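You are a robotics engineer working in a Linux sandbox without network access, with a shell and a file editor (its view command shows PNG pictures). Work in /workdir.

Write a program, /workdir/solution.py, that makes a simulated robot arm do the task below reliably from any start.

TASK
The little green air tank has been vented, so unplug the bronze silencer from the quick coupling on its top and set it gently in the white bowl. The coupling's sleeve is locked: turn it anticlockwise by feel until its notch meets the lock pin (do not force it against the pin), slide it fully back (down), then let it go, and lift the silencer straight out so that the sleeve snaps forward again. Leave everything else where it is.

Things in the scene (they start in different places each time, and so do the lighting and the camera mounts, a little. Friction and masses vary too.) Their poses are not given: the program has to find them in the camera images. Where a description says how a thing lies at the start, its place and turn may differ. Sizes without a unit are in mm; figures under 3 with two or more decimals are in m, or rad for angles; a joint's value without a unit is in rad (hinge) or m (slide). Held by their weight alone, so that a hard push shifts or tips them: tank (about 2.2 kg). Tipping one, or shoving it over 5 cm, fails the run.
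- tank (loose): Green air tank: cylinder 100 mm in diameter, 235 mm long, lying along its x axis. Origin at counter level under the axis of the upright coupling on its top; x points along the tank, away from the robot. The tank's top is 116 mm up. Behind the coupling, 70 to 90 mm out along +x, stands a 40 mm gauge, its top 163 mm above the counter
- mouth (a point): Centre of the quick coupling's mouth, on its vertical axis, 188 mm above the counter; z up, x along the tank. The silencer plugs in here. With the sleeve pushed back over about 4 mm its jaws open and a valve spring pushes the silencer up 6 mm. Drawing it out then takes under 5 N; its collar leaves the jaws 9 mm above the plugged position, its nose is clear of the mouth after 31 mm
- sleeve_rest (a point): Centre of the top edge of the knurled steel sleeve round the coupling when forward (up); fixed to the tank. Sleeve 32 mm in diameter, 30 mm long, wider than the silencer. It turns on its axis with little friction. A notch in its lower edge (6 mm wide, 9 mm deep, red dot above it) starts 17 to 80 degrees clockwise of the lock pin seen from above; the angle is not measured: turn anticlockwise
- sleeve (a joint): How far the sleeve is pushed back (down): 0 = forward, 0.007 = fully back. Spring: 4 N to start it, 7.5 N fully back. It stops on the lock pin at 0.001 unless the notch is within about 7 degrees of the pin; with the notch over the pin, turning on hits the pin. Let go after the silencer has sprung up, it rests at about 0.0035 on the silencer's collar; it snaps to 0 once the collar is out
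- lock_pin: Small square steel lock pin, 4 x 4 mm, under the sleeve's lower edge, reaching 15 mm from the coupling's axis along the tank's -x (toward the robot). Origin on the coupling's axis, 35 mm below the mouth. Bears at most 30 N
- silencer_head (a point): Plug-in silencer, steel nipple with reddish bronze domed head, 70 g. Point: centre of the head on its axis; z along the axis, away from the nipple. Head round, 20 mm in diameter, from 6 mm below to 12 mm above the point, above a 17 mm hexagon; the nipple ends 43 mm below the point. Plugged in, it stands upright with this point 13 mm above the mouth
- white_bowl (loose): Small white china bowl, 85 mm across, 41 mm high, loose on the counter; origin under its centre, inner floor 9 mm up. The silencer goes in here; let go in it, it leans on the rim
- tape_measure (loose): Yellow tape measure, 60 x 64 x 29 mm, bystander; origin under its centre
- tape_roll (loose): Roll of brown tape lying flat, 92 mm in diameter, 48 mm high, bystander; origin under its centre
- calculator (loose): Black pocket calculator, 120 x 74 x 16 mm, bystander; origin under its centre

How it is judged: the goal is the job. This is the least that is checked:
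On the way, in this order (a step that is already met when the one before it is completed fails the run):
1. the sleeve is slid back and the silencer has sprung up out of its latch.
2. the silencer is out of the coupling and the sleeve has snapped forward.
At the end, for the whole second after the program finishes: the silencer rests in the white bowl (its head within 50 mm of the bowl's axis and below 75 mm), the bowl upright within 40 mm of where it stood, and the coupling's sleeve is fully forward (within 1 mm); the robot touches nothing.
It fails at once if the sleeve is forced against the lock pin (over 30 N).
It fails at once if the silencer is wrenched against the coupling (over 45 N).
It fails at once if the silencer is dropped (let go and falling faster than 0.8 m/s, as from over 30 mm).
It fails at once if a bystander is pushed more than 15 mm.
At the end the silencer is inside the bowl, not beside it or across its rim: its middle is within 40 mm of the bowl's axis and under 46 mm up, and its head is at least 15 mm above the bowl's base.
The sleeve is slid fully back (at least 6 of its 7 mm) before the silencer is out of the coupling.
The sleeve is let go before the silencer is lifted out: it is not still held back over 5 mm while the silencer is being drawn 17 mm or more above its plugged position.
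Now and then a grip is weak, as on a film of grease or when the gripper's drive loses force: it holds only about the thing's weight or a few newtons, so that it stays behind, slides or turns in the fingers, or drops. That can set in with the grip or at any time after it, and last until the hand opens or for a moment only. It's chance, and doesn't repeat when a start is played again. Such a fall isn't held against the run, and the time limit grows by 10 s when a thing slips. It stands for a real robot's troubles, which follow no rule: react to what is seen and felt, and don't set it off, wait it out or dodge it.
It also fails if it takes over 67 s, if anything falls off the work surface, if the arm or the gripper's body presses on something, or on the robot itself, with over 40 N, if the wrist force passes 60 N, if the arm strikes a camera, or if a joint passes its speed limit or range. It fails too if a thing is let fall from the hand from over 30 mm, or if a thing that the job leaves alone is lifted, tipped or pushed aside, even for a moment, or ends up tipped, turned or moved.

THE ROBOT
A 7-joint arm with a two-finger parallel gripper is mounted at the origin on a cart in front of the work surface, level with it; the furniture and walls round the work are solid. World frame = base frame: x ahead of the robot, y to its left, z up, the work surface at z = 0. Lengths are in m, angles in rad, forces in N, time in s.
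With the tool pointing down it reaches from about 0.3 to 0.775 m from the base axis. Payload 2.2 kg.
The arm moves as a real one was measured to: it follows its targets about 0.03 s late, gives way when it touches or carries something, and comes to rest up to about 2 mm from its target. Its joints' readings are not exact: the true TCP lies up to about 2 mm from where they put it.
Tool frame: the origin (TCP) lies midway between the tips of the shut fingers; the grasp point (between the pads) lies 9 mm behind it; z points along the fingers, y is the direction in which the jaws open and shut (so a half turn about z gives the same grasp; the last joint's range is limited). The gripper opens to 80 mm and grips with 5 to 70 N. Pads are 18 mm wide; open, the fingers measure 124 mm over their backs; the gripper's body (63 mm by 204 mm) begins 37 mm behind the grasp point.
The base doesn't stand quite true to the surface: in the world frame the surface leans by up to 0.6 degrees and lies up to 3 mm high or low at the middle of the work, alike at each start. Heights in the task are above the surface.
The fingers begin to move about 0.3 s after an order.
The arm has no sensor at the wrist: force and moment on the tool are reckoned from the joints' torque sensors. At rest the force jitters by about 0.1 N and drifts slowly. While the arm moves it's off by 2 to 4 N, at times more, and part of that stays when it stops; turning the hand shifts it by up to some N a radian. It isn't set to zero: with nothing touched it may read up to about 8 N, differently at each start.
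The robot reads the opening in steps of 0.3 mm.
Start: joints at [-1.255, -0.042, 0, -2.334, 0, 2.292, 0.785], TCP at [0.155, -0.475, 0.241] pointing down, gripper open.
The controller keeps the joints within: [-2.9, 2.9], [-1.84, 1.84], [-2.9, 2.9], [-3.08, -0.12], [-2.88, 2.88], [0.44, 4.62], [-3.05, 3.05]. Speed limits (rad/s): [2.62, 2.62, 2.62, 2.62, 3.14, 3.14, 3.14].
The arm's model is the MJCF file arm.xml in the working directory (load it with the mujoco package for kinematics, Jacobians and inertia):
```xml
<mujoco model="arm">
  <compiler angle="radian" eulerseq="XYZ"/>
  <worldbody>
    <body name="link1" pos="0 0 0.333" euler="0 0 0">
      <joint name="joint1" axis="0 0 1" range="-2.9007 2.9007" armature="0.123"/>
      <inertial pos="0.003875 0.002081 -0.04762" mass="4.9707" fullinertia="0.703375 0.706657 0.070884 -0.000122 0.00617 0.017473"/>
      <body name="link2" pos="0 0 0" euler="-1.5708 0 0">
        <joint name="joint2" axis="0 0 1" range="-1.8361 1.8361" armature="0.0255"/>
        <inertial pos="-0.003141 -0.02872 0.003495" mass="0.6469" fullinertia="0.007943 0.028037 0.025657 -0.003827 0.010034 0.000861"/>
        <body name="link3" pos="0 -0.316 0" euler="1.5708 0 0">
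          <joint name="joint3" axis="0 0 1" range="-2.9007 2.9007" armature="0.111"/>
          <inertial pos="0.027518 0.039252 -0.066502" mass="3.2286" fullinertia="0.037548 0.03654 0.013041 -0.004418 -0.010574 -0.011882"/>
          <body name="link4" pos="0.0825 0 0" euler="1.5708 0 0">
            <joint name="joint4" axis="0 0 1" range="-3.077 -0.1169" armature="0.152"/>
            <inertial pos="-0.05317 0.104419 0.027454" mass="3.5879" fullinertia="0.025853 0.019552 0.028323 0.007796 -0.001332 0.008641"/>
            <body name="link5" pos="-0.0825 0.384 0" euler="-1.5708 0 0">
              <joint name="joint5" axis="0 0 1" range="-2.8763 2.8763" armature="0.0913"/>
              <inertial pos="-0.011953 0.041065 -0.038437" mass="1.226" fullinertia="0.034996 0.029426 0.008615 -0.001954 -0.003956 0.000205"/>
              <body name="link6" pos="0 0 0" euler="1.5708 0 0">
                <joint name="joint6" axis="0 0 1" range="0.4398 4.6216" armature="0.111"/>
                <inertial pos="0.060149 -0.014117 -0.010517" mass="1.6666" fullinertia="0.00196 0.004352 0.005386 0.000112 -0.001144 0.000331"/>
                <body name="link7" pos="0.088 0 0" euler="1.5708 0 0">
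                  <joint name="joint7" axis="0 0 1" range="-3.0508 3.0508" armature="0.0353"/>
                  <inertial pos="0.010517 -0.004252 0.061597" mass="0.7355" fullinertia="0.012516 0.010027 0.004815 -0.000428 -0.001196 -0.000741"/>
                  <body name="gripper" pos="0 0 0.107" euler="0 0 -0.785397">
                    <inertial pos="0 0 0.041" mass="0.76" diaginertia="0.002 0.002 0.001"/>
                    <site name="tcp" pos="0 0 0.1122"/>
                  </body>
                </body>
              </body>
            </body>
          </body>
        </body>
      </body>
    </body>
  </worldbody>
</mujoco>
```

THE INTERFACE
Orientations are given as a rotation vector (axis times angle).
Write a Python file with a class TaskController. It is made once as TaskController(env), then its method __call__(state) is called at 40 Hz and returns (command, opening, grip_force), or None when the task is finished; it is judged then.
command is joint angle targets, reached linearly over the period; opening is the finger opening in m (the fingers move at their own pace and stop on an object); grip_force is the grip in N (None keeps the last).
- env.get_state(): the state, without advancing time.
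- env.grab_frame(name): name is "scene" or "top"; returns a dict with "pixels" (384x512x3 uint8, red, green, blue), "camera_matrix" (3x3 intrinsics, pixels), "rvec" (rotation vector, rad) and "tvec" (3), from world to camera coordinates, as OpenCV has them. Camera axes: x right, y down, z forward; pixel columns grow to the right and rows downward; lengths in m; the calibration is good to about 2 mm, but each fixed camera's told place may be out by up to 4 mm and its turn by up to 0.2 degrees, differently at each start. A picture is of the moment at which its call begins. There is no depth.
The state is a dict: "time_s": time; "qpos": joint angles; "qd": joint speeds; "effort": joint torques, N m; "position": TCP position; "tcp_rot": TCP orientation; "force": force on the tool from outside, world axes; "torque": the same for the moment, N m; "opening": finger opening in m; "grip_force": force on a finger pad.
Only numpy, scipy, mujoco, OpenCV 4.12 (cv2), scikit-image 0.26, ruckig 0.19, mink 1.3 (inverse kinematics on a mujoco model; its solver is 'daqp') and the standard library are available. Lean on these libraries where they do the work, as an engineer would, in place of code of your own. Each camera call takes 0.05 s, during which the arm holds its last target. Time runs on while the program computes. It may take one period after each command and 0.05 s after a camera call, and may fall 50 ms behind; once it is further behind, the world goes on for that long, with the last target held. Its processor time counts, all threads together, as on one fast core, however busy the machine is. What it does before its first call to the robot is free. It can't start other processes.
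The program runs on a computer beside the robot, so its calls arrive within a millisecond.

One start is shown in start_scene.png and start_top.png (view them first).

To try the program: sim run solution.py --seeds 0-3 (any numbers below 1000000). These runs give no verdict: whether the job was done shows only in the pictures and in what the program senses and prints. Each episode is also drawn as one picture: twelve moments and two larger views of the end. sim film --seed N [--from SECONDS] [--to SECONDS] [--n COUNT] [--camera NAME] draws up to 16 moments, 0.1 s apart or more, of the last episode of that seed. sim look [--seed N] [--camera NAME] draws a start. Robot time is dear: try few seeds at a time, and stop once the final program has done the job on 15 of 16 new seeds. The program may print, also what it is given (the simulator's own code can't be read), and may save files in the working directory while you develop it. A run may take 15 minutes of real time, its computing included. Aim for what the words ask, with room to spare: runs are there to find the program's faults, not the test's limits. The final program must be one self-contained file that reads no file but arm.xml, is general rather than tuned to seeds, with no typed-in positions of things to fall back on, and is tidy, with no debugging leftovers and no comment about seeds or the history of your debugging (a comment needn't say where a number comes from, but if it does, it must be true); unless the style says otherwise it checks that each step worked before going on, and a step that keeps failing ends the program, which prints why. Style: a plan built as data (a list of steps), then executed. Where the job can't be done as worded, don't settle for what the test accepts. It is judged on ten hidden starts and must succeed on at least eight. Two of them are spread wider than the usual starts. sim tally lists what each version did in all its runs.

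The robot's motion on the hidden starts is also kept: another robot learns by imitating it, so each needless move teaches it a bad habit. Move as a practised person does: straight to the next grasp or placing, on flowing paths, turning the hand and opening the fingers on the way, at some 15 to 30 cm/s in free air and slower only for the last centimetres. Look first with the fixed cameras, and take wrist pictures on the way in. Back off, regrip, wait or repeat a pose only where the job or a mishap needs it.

View /workdir/start_scene.png

View /workdir/start_top.png

```bash
cd /workdir; ls -la; sim --help; nproc; python -V
```

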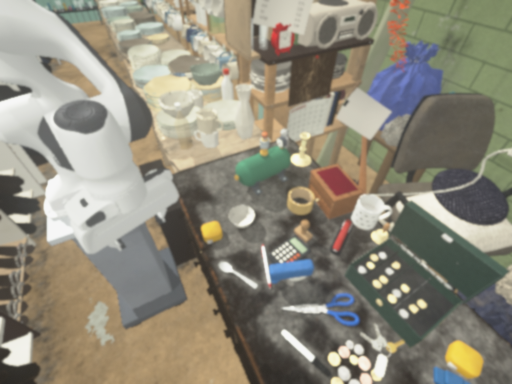

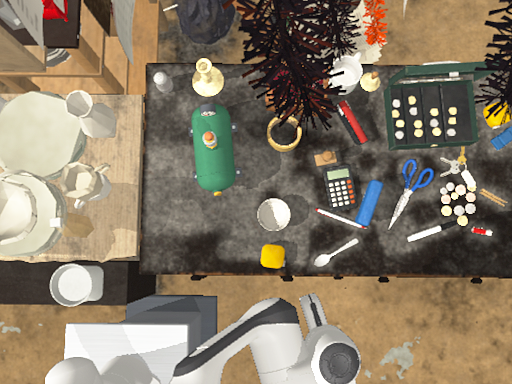

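```text
total 596
drwxr-xr-x  3 agent agent   4096 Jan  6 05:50 .
drwxr-xr-x 23 root  root    4096 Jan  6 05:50 ..
-rw-r--r--  1 agent agent   2539 Jan  1  1970 arm.xml
drwxr-xr-x  2 agent agent   4096 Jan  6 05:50 pics
-rw-r--r--  1 agent agent 258360 Jan  1  1970 start_scene.png
-rw-r--r--  1 agent agent 331335 Jan  1  1970 start_top.png
usage: sim [-h] {run,look,film,tally} ...

positional arguments:
  {run,look,film,tally}

options:
  -h, --help            show this help message and exit
4
Python 3.13.15
```

```bash
cd /workdir; for c in run look film tally; do sim $c --help; done; for s in 0 1 2 3; do sim look --seed $s; done; ls pics
```

```text
usage: sim run [-h] [--seeds SEEDS] [--film] program

positional arguments:
  program

options:
  -h, --help     show this help message and exit
  --seeds SEEDS
  --film
usage: sim look [-h] [--seed SEED] [--camera CAMERA]

options:
  -h, --help       show this help message and exit
  --seed SEED
  --camera CAMERA
usage: sim film [-h] [--seed SEED] [--from START] [--to STOP] [--n N]
                [--camera CAMERA]

options:
  -h, --help       show this help message and exit
  --seed SEED
  --from START
  --to STOP
  --n N
  --camera CAMERA
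usage: sim tally [-h] [program]

positional arguments:
  program

options:
  -h, --help  show this help message and exit
picture: /workdir/pics/look_1.png
picture: /workdir/pics/look_2.png
picture: /workdir/pics/look_3.png
picture: /workdir/pics/look_4.png
look_1.png
look_2.png
look_3.png
look_4.png
```

View /workdir/pics/look_1.png

View /workdir/pics/look_2.png

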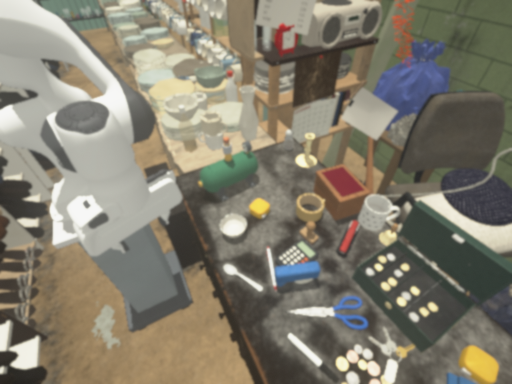

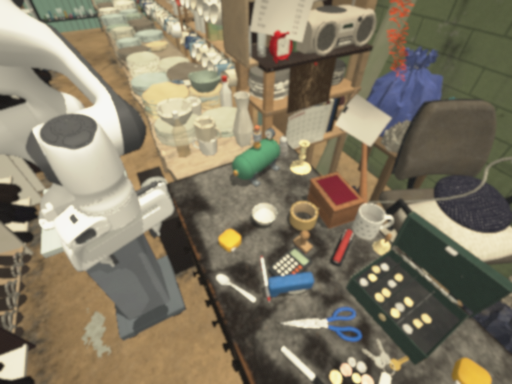

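```bash
cd /workdir; mkdir -p data; cat > grab.py <<'E'
import pickle, os, numpy as np, time
class TaskController:
    def __init__(s, env):
        s.env=env
    def __call__(s, st):
        d={n:s.env.grab_frame(n) for n in ("scene","top")}
        d['top2']=s.env.grab_frame('top')
        d['state']=st
        n=len(os.listdir('/workdir/data'))
        pickle.dump(d,open(f'/workdir/data/g_{time.time():.3f}.pkl','wb'))
        print(st, {k:v for k,v in d['top'].items() if k!='pixels'}, {k:v for k,v in d['scene'].items() if k!='pixels'})
        return None
E
time sim run grab.py --seeds 0-11 | cut -c1-600 | tail -60; ls data
```

```text
           [  0.        , 550.57656056, 187.17464923],
           [  0.        ,   0.        ,   1.        ]]), 'rvec': array([ 2.17589146, -2.12645058,  0.14326962]), 'tvec': array([-0.36097598,  0.49092378,  1.40819856])} {'camera_matrix': array([[267.07903507,   0.        , 254.00069959],
           [  0.        , 267.07903507, 187.11137429],
           [  0.        ,   0.        ,   1.        ]]), 'rvec': array([ 2.30223202, -0.58052245,  0.2252524 ]), 'tvec': array([-0.60401976,  0.06738445,  0.99526872])}
seed 7: ran (1.45 s)
  peaks (forces smoothed over 0.04 s; joint_speed as a share of its limit): {'wrist_N': 0.04, 'joint_speed': 0.0}
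  printed:
    {'time_s': 0.0, 'qpos': array([-1.25510162e+00, -4.24592970e-02,  1.16717231e-04, -2.33574671e+00,
           -4.52653558e-06,  2.29228465e+00,  7.85399316e-01]), 'qd': array([ 5.69339959e-06, -4.03027524e-04,  7.85127500e-04, -7.62653931e-04,
            3.71550650e-04,  4.69533982e-04, -5.01568476e-04]), 'effort': array([ -0.03732088, -26.78492717,  -0.08839883,  20.51018463,
             0.41147856,   2.04083516,  -0.14612903]), 'position': array([ 0.15510913, -0.47470994,  0.24089509]), 'tcp_rot': array([-2.54265560e+00,  1.84413907e+00,  1.28254735e-03]), 'force': array([ 0.70401111, -1.77185824, -0.06094907]), 'torque': array([-0.20533576, -0.0748329 , -0.06959941]), 'grip_force': 0.0, 'opening': 0.080605} {'camera_matrix': array([[550.57656056,   0.        , 253.9620065 ],
           [  0.        , 550.57656056, 187.17464923],
           [  0.        ,   0.        ,   1.        ]]), 'rvec': array([ 2.15511738, -2.18748306,  0.16582831]), 'tvec': array([-0.35855463,  0.50177259,  1.37020201])} {'camera_matrix': array([[267.07903507,   0.        , 254.00069959],
           [  0.        , 267.07903507, 187.11137429],
           [  0.        ,   0.        ,   1.        ]]), 'rvec': array([ 2.25421786, -0.61380295,  0.25810242]), 'tvec': array([-0.61584813,  0.07992541,  0.97859846])}
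seed 8: ran (1.45 s)
  peaks (forces smoothed over 0.04 s; joint_speed as a share of its limit): {'wrist_N': 0.04, 'joint_speed': 0.0}
  printed:
    {'time_s': 0.0, 'qpos': array([-1.25509942e+00, -4.24612260e-02,  1.12315650e-04, -2.33573946e+00,
           -2.60460117e-06,  2.29229157e+00,  7.85402022e-01]), 'qd': array([-8.45359491e-07, -4.95922814e-04, -1.97917735e-04,  2.36066987e-04,
            2.64931844e-04, -9.00690753e-04, -1.09190926e-03]), 'effort': array([  0.38852627, -26.02883396,   0.34726038,  20.17337262,
             0.4247985 ,   2.31371984,  -0.0616731 ]), 'position': array([ 0.15510975, -0.47471466,  0.24089978]), 'tcp_rot': array([-2.54265651e+00,  1.84415169e+00,  1.26056879e-03]), 'force': array([-0.54824762, -1.26141299,  2.15564251]), 'torque': array([ 0.17714432, -0.05119981,  0.00828367]), 'grip_force': 0.0, 'opening': 0.080605} {'camera_matrix': array([[550.57656056,   0.        , 253.9620065 ],
           [  0.        , 550.57656056, 187.17464923],
           [  0.        ,   0.        ,   1.        ]]), 'rvec': array([ 2.11923944, -2.17752532,  0.18128905]), 'tvec': array([-0.33741387,  0.5232536 ,  1.38366095])} {'camera_matrix': array([[267.07903507,   0.        , 254.00069959],
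           [  0.        , 267.07903507, 187.11137429],
           [  0.        ,   0.        ,   1.        ]]), 'rvec': array([ 2.28264523, -0.60001912,  0.27942355]), 'tvec': array([-0.62156321,  0.06881156,  0.98076963])}
seed 9: ran (1.45 s)
  peaks (forces smoothed over 0.04 s; joint_speed as a share of its limit): {'wrist_N': 0.04, 'joint_speed': 0.0}
  printed:
    {'time_s': 0.0, 'qpos': array([-1.25509604e+00, -4.24634664e-02,  1.21778026e-04, -2.33573603e+00,
           -8.97772807e-06,  2.29228931e+00,  7.85400517e-01]), 'qd': array([-4.16375601e-04, -5.88806140e-04, -1.46272626e-05, -6.41160994e-04,
           -7.74781579e-05,  1.32088914e-04,  1.46729210e-04]), 'effort': array([  0.24511708, -26.8714541 ,   0.22216456,  21.17849804,
             0.49114032,   2.4468777 ,  -0.03340832]), 'position': array([ 0.15511551, -0.47471395,  0.24090218]), 'tcp_rot': array([-2.54267863e+00,  1.84413176e+00,  1.26102660e-03]), 'force': array([-0.64601532, -0.32638482,  0.15743929]), 'torque': array([ 0.02658316, -0.02388965,  0.04391429]), 'grip_force': 0.0, 'opening': 0.080605} {'camera_matrix': array([[550.57656056,   0.        , 253.9620065 ],
           [  0.        , 550.57656056, 187.17464923],
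           [  0.        ,   0.        ,   1.        ]]), 'rvec': array([ 2.14846127, -2.12649478,  0.15237482]), 'tvec': array([-0.32999145,  0.50861617,  1.39989082])} {'camera_matrix': array([[267.07903507,   0.        , 254.00069959],
           [  0.        , 267.07903507, 187.11137429],
           [  0.        ,   0.        ,   1.        ]]), 'rvec': array([ 2.30385164, -0.5743891 ,  0.23843837]), 'tvec': array([-0.59264541,  0.043127  ,  0.97682502])}
seed 10: ran (1.45 s)
  peaks (forces smoothed over 0.04 s; joint_speed as a share of its limit): {'wrist_N': 0.04, 'joint_speed': 0.0}
  printed:
    {'time_s': 0.0, 'qpos': array([-1.25509963e+00, -4.24565921e-02,  1.17378367e-04, -2.33573933e+00,
           -3.74604120e-06,  2.29228513e+00,  7.85397532e-01]), 'qd': array([ 6.95593744e-04, -9.21870049e-04,  8.11251512e-05, -1.89235192e-06,
           -5.65856082e-05, -5.47096785e-04, -5.71386538e-04]), 'effort': array([ -0.65620554, -25.78594817,  -0.72038729,  21.1871051 ,
             0.36452336,   2.54530978,  -0.77487092]), 'position': array([ 0.15511136, -0.47471225,  0.24089696]), 'tcp_rot': array([-2.54266131e+00,  1.84413560e+00,  1.27547300e-03]), 'force': array([1.56361057, 3.55219303, 2.06570448]), 'torque': array([-0.20656453,  0.49354361, -0.69312448]), 'grip_force': 0.0, 'opening': 0.080605} {'camera_matrix': array([[550.57656056,   0.        , 253.9620065 ],
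           [  0.        , 550.57656056, 187.17464923],
           [  0.        ,   0.        ,   1.        ]]), 'rvec': array([ 2.12866695, -2.18871632,  0.16425656]), 'tvec': array([-0.34920883,  0.5140399 ,  1.4033412 ])} {'camera_matrix': array([[267.07903507,   0.        , 254.00069959],
           [  0.        , 267.07903507, 187.11137429],
           [  0.        ,   0.        ,   1.        ]]), 'rvec': array([ 2.28986289, -0.57382808,  0.27624527]), 'tvec': array([-0.61399994,  0.04258787,  0.97014018])}
seed 11: ran (1.45 s)
  peaks (forces smoothed over 0.04 s; joint_speed as a share of its limit): {'wrist_N': 0.04, 'joint_speed': 0.0}
  printed:
    {'time_s': 0.0, 'qpos': array([-1.25509621e+00, -4.24604617e-02,  1.13430217e-04, -2.33574845e+00,
           -3.67661282e-06,  2.29229128e+00,  7.85399542e-01]), 'qd': array([-0.0011433 , -0.00153782, -0.00040284, -0.00033573, -0.0001238 ,
           -0.00058419, -0.00100187]), 'effort': array([  0.50506874, -27.95817198,   0.45067437,  22.8145398 ,
             0.48624566,   2.91755225,  -0.09536769]), 'position': array([ 0.1551105 , -0.47471038,  0.2408955 ]), 'tcp_rot': array([-2.54265922e+00,  1.84413908e+00,  1.27412914e-03]), 'force': array([-1.65997637,  1.61772906, -2.01685988]), 'torque': array([ 0.05977129,  0.02514347, -0.02752442]), 'grip_force': 0.0, 'opening': 0.080605} {'camera_matrix': array([[550.57656056,   0.        , 253.9620065 ],
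           [  0.        , 550.57656056, 187.17464923],
           [  0.        ,   0.        ,   1.        ]]), 'rvec': array([ 2.14966236, -2.12869099,  0.17457044]), 'tvec': array([-0.34376076,  0.52078133,  1.36525859])} {'camera_matrix': array([[267.07903507,   0.        , 254.00069959],
           [  0.        , 267.07903507, 187.11137429],
           [  0.        ,   0.        ,   1.        ]]), 'rvec': array([ 2.30784585, -0.54123294,  0.24813231]), 'tvec': array([-0.58502404,  0.03896322,  1.00176801])}
12 run
g_1799214722.836.pkl
g_1799214722.846.pkl
g_1799214723.097.pkl
g_1799214723.247.pkl
g_1799214738.972.pkl
g_1799214740.449.pkl
g_1799214740.707.pkl
g_1799214740.856.pkl
g_1799214749.867.pkl
g_1799214750.917.pkl
g_1799214751.689.pkl
g_1799214752.079.pkl

real	0m42.625s
user	0m0.042s
sys	0m0.022s
```

```bash
cd /workdir; cat > mont.py <<'E'
import pickle,glob,cv2,numpy as np
D=[pickle.load(open(f,'rb')) for f in sorted(glob.glob('data/g_*.pkl'))]
def proj(fr,P):
    return cv2.projectPoints(np.array(P,float).reshape(-1,3),fr['rvec'],fr['tvec'],fr['camera_matrix'],None)[0].reshape(-1,2)
if __name__=='__main__':
  for d in D[:3]:
    for n in ('top','scene'):
        R=cv2.Rodrigues(d[n]['rvec'])[0]; print(n,-R.T@d[n]['tvec'])
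    print(np.std(d['top']['pixels'].astype(float)-d['top2']['pixels']))
  ims=[cv2.resize(d['top']['pixels'][40:290,120:400],None,fx=1.7,fy=1.7,interpolation=cv2.INTER_CUBIC) for d in D]
  cv2.imwrite('pics/m_top.png',np.vstack([np.hstack(ims[i:i+4]) for i in (0,4,8)])[...,::-1])
  ims=[cv2.resize(d['scene']['pixels'][110:270,170:340],None,fx=2.8,fy=2.8,interpolation=cv2.INTER_CUBIC) for d in D]
  cv2.imwrite('pics/m_scene.png',np.vstack([np.hstack(ims[i:i+4]) for i in (0,4,8)])[...,::-1])
E
python mont.py
```

View /workdir/pics/m_top.png

View /workdir/pics/m_scene.png

```text
top [ 0.32204251 -0.33354358  1.43497165]
scene [ 0.23097246 -0.87064844  0.72885728]
1.1492261586259136
top [ 0.30647564 -0.34003381  1.46157535]
scene [ 0.21162328 -0.890343    0.73484333]
1.2103980390508822
top [ 0.31978349 -0.3220896   1.43782667]
scene [ 0.21568131 -0.88846249  0.72427566]
1.1246679210443522
```

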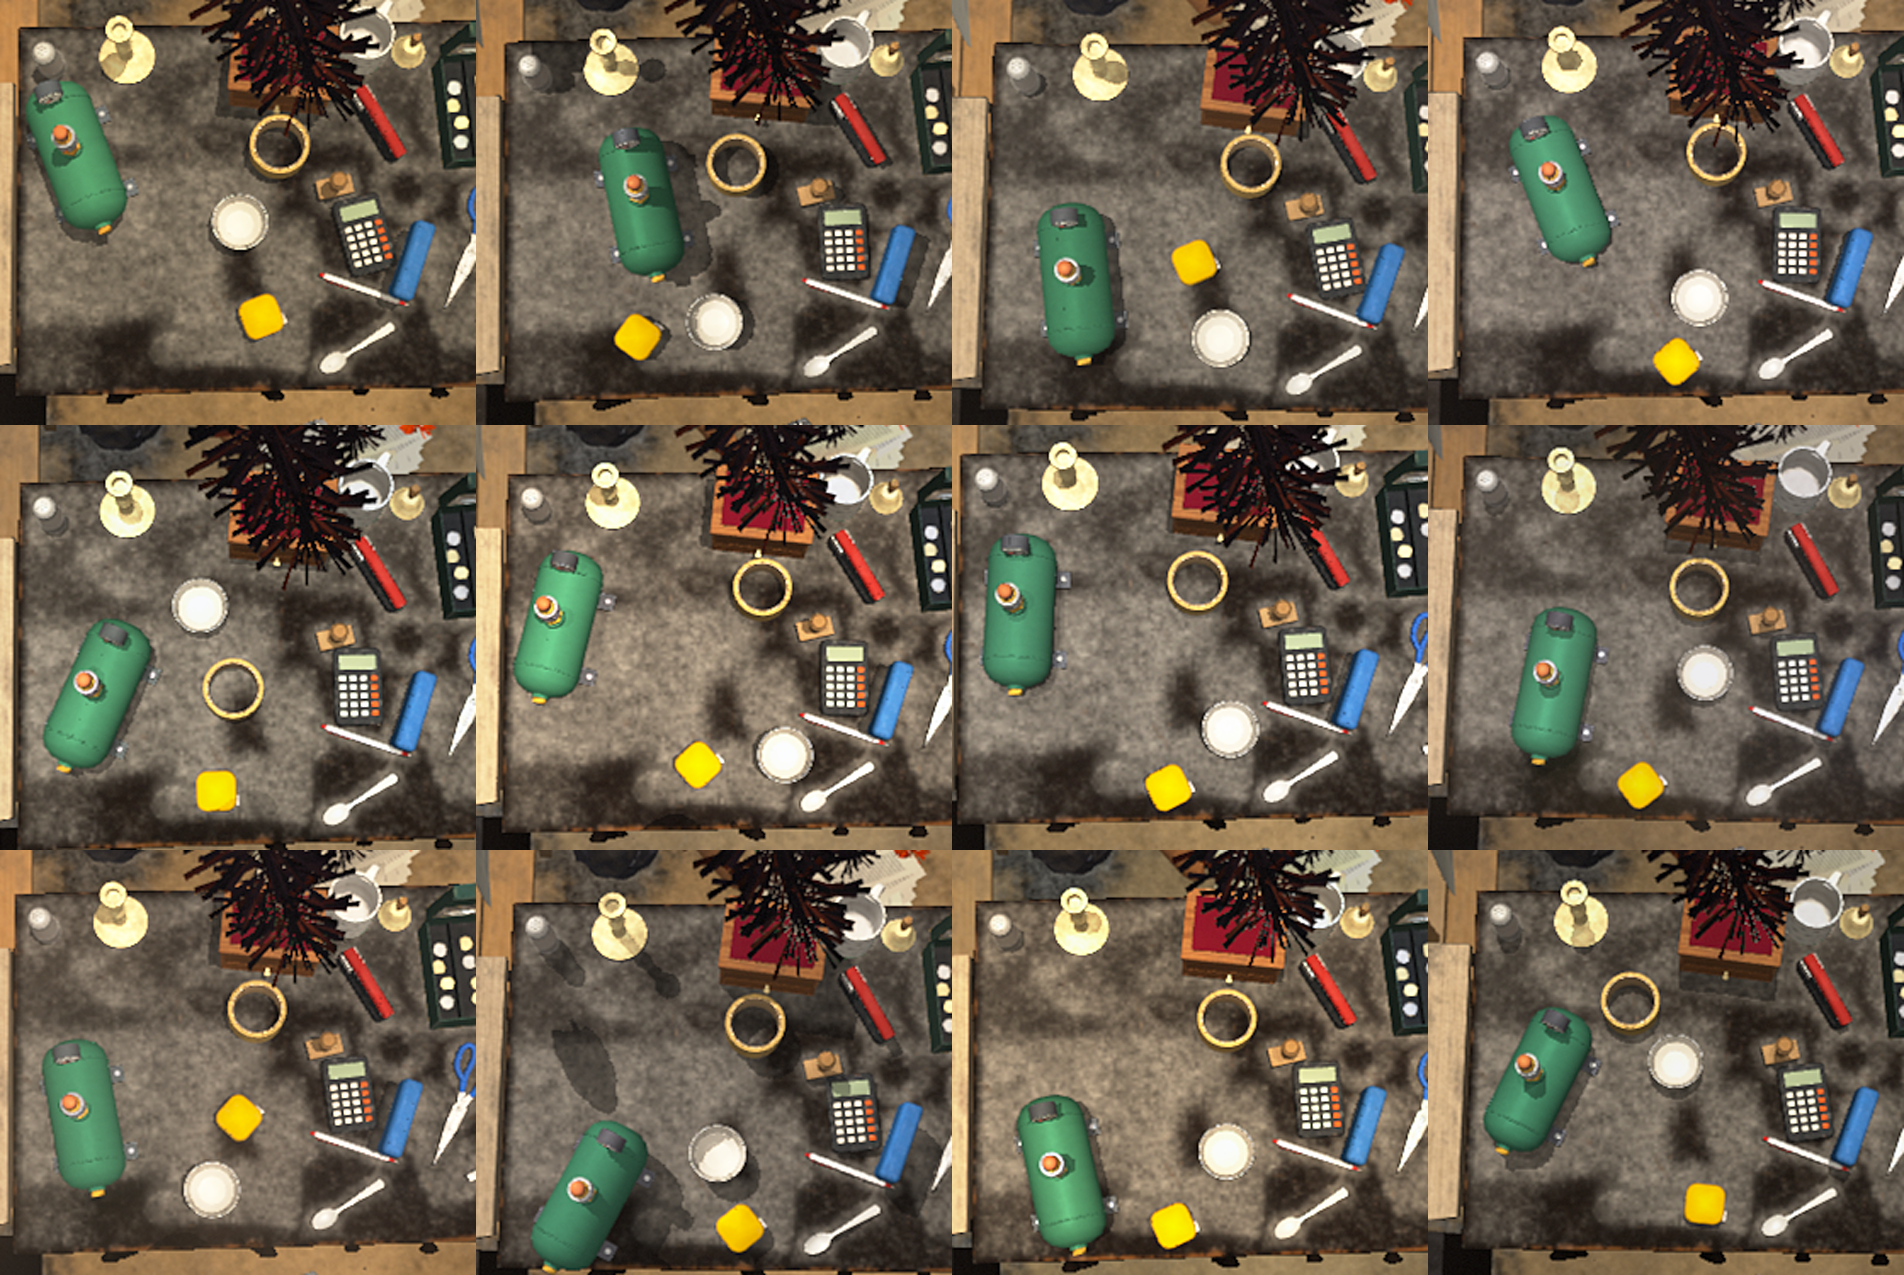

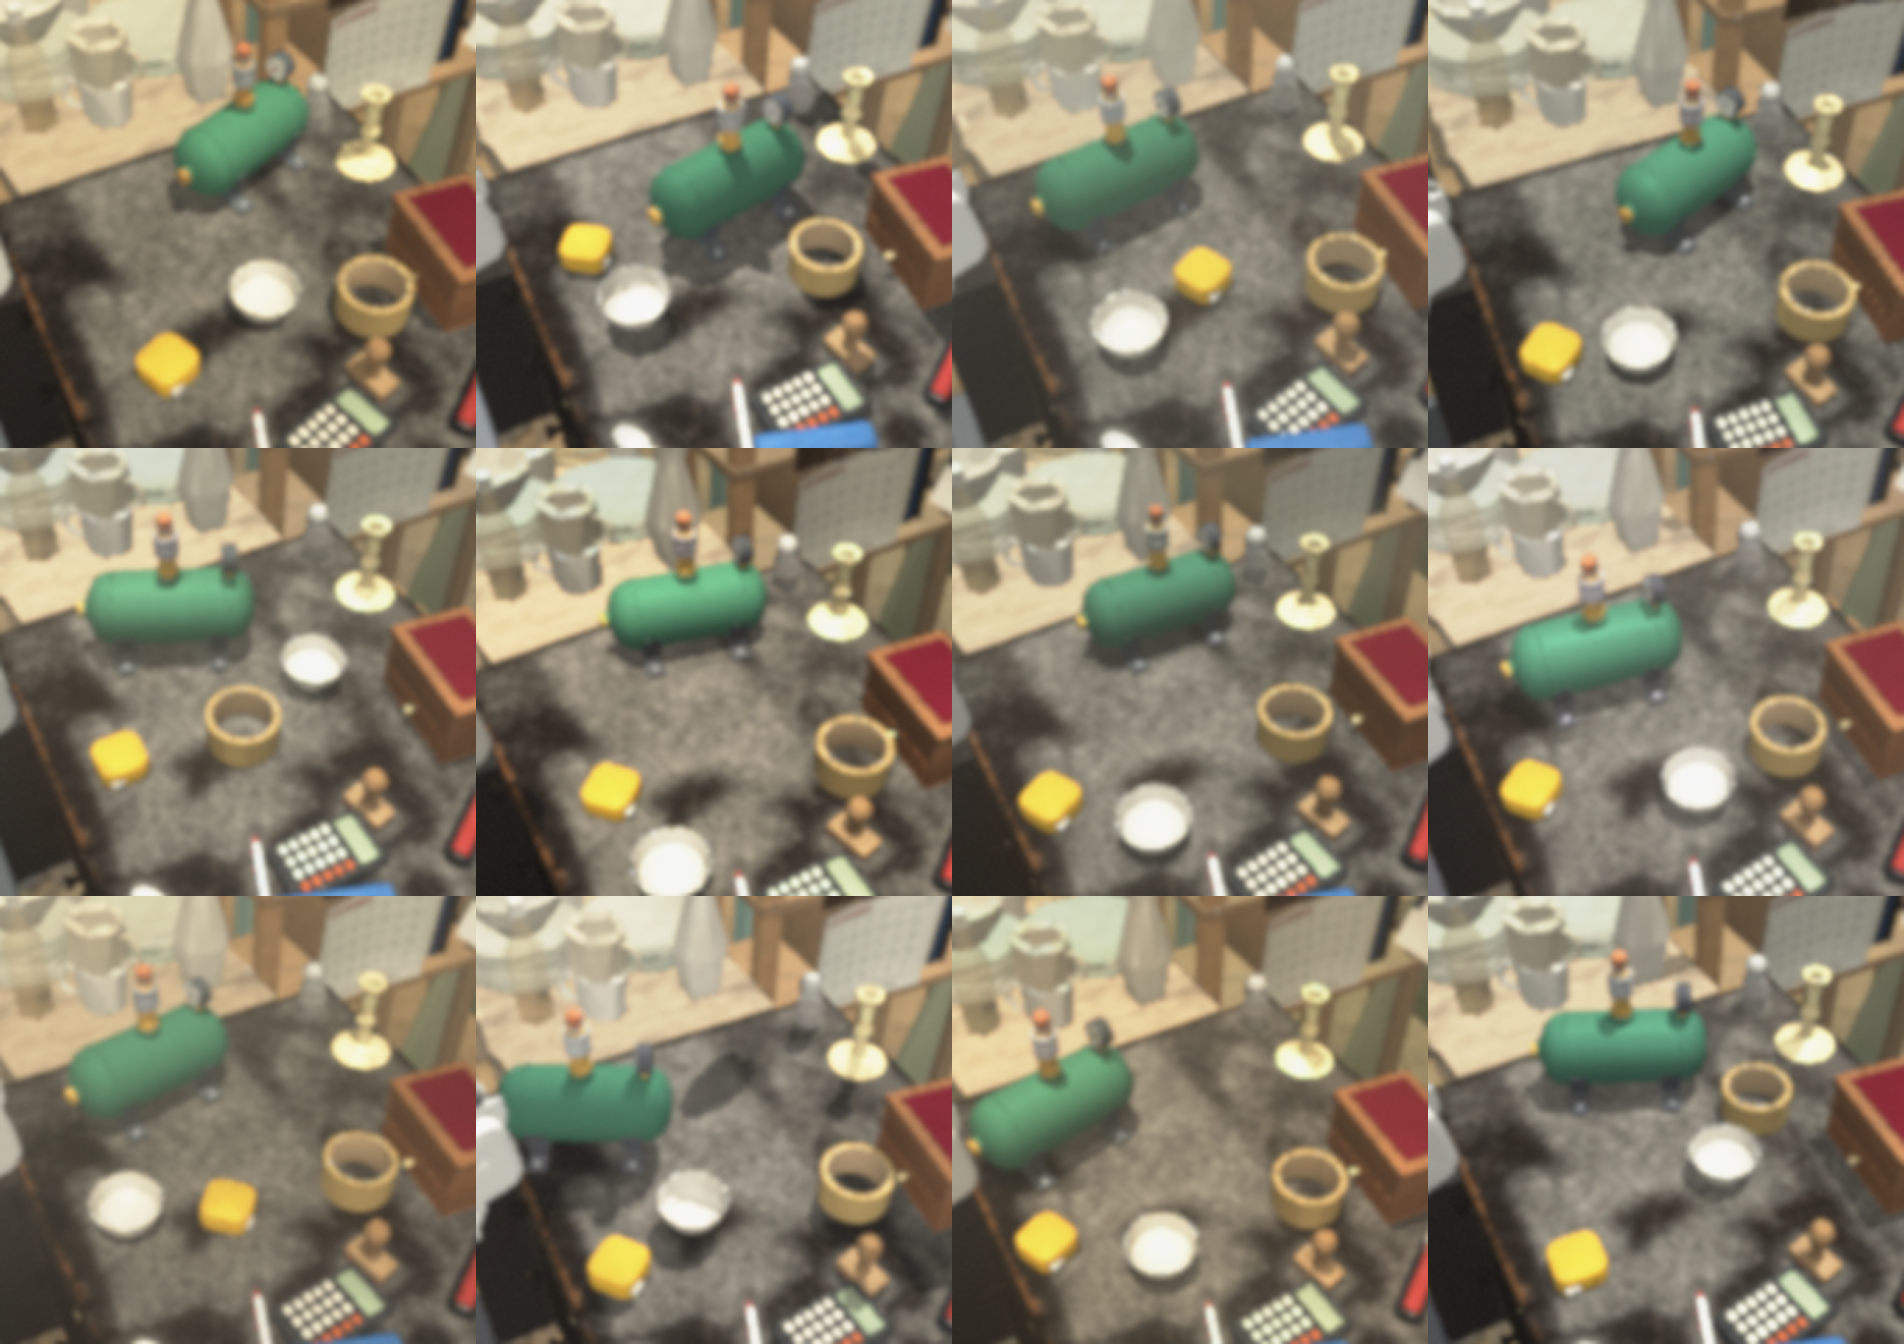

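```bash
cd /workdir; cat > zoom.py <<'E'
from mont import *
def back(fr,uv,z):
    R=cv2.Rodrigues(fr['rvec'])[0]; c=-R.T@fr['tvec']; d=R.T@np.linalg.solve(fr['camera_matrix'],[uv[0],uv[1],1]); return c+d*(z-c[2])/d[2]
A=[];B=[]
for d in D:
    f=d['top']; hsv=cv2.cvtColor(f['pixels'],cv2.COLOR_RGB2HSV)
    m=cv2.inRange(hsv,(62,90,50),(88,255,255)); n,l,s,c=cv2.connectedComponentsWithStats(m); i=1+np.argmax(s[1:,4])
    p=back(f,c[i],.066); print(p, np.sort(s[1:,4])[-3:], np.median(hsv[l==i],0))
    p[2]=.2
    for fr,L in ((f,A),(d['scene'],B)):
        u,v=proj(fr,p)[0].astype(int); L.append(cv2.resize(fr['pixels'][v-15:v+15,u-15:u+15],None,fx=10,fy=10,interpolation=cv2.INTER_NEAREST))
cv2.imwrite('pics/z.png',np.vstack([np.hstack(x) for x in (A[:6],A[6:],B[:6],B[6:])])[...,::-1])
E
python zoom.py; ls pics; sim look --seed 0 --camera foo
```

View /workdir/pics/z.png

```text
[ 0.62395124 -0.12821022  0.066     ] [   6    8 2816] [ 68. 115. 136.]
[ 0.5700584  -0.24893788  0.066     ] [   1    2 2670] [ 71. 121. 114.]
[ 0.46457478 -0.17649893  0.066     ] [   3    5 2911] [ 72. 119. 120.]
[ 0.58597512 -0.1981519   0.066     ] [   1    1 2759] [ 73. 116. 137.]
[ 0.49505618 -0.15724332  0.066     ] [   9    9 2918] [ 71. 117. 145.]
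[ 0.58288007 -0.1244071   0.066     ] [   8   12 2698] [ 70. 119. 161.]
[ 0.58416772 -0.13108603  0.066     ] [   7   10 2907] [ 73. 118. 133.]
[ 0.47347976 -0.19680412  0.066     ] [   3    4 2784] [ 74. 115. 129.]
[ 0.47731935 -0.14767279  0.066     ] [   6    7 2729] [ 70. 107. 138.]
[ 0.3733664  -0.17181197  0.066     ] [   2    4 3061] [ 74. 121. 115.]
[ 0.40210993 -0.17482824  0.066     ] [   8   21 2915] [ 68. 115. 141.]
[ 0.53151531 -0.1451417   0.066     ] [   9   10 2773] [ 74. 123. 116.]
look_1.png
look_2.png
look_3.png
look_4.png
m_scene.png
m_top.png
z.png
refused: cameras: scene, top
```

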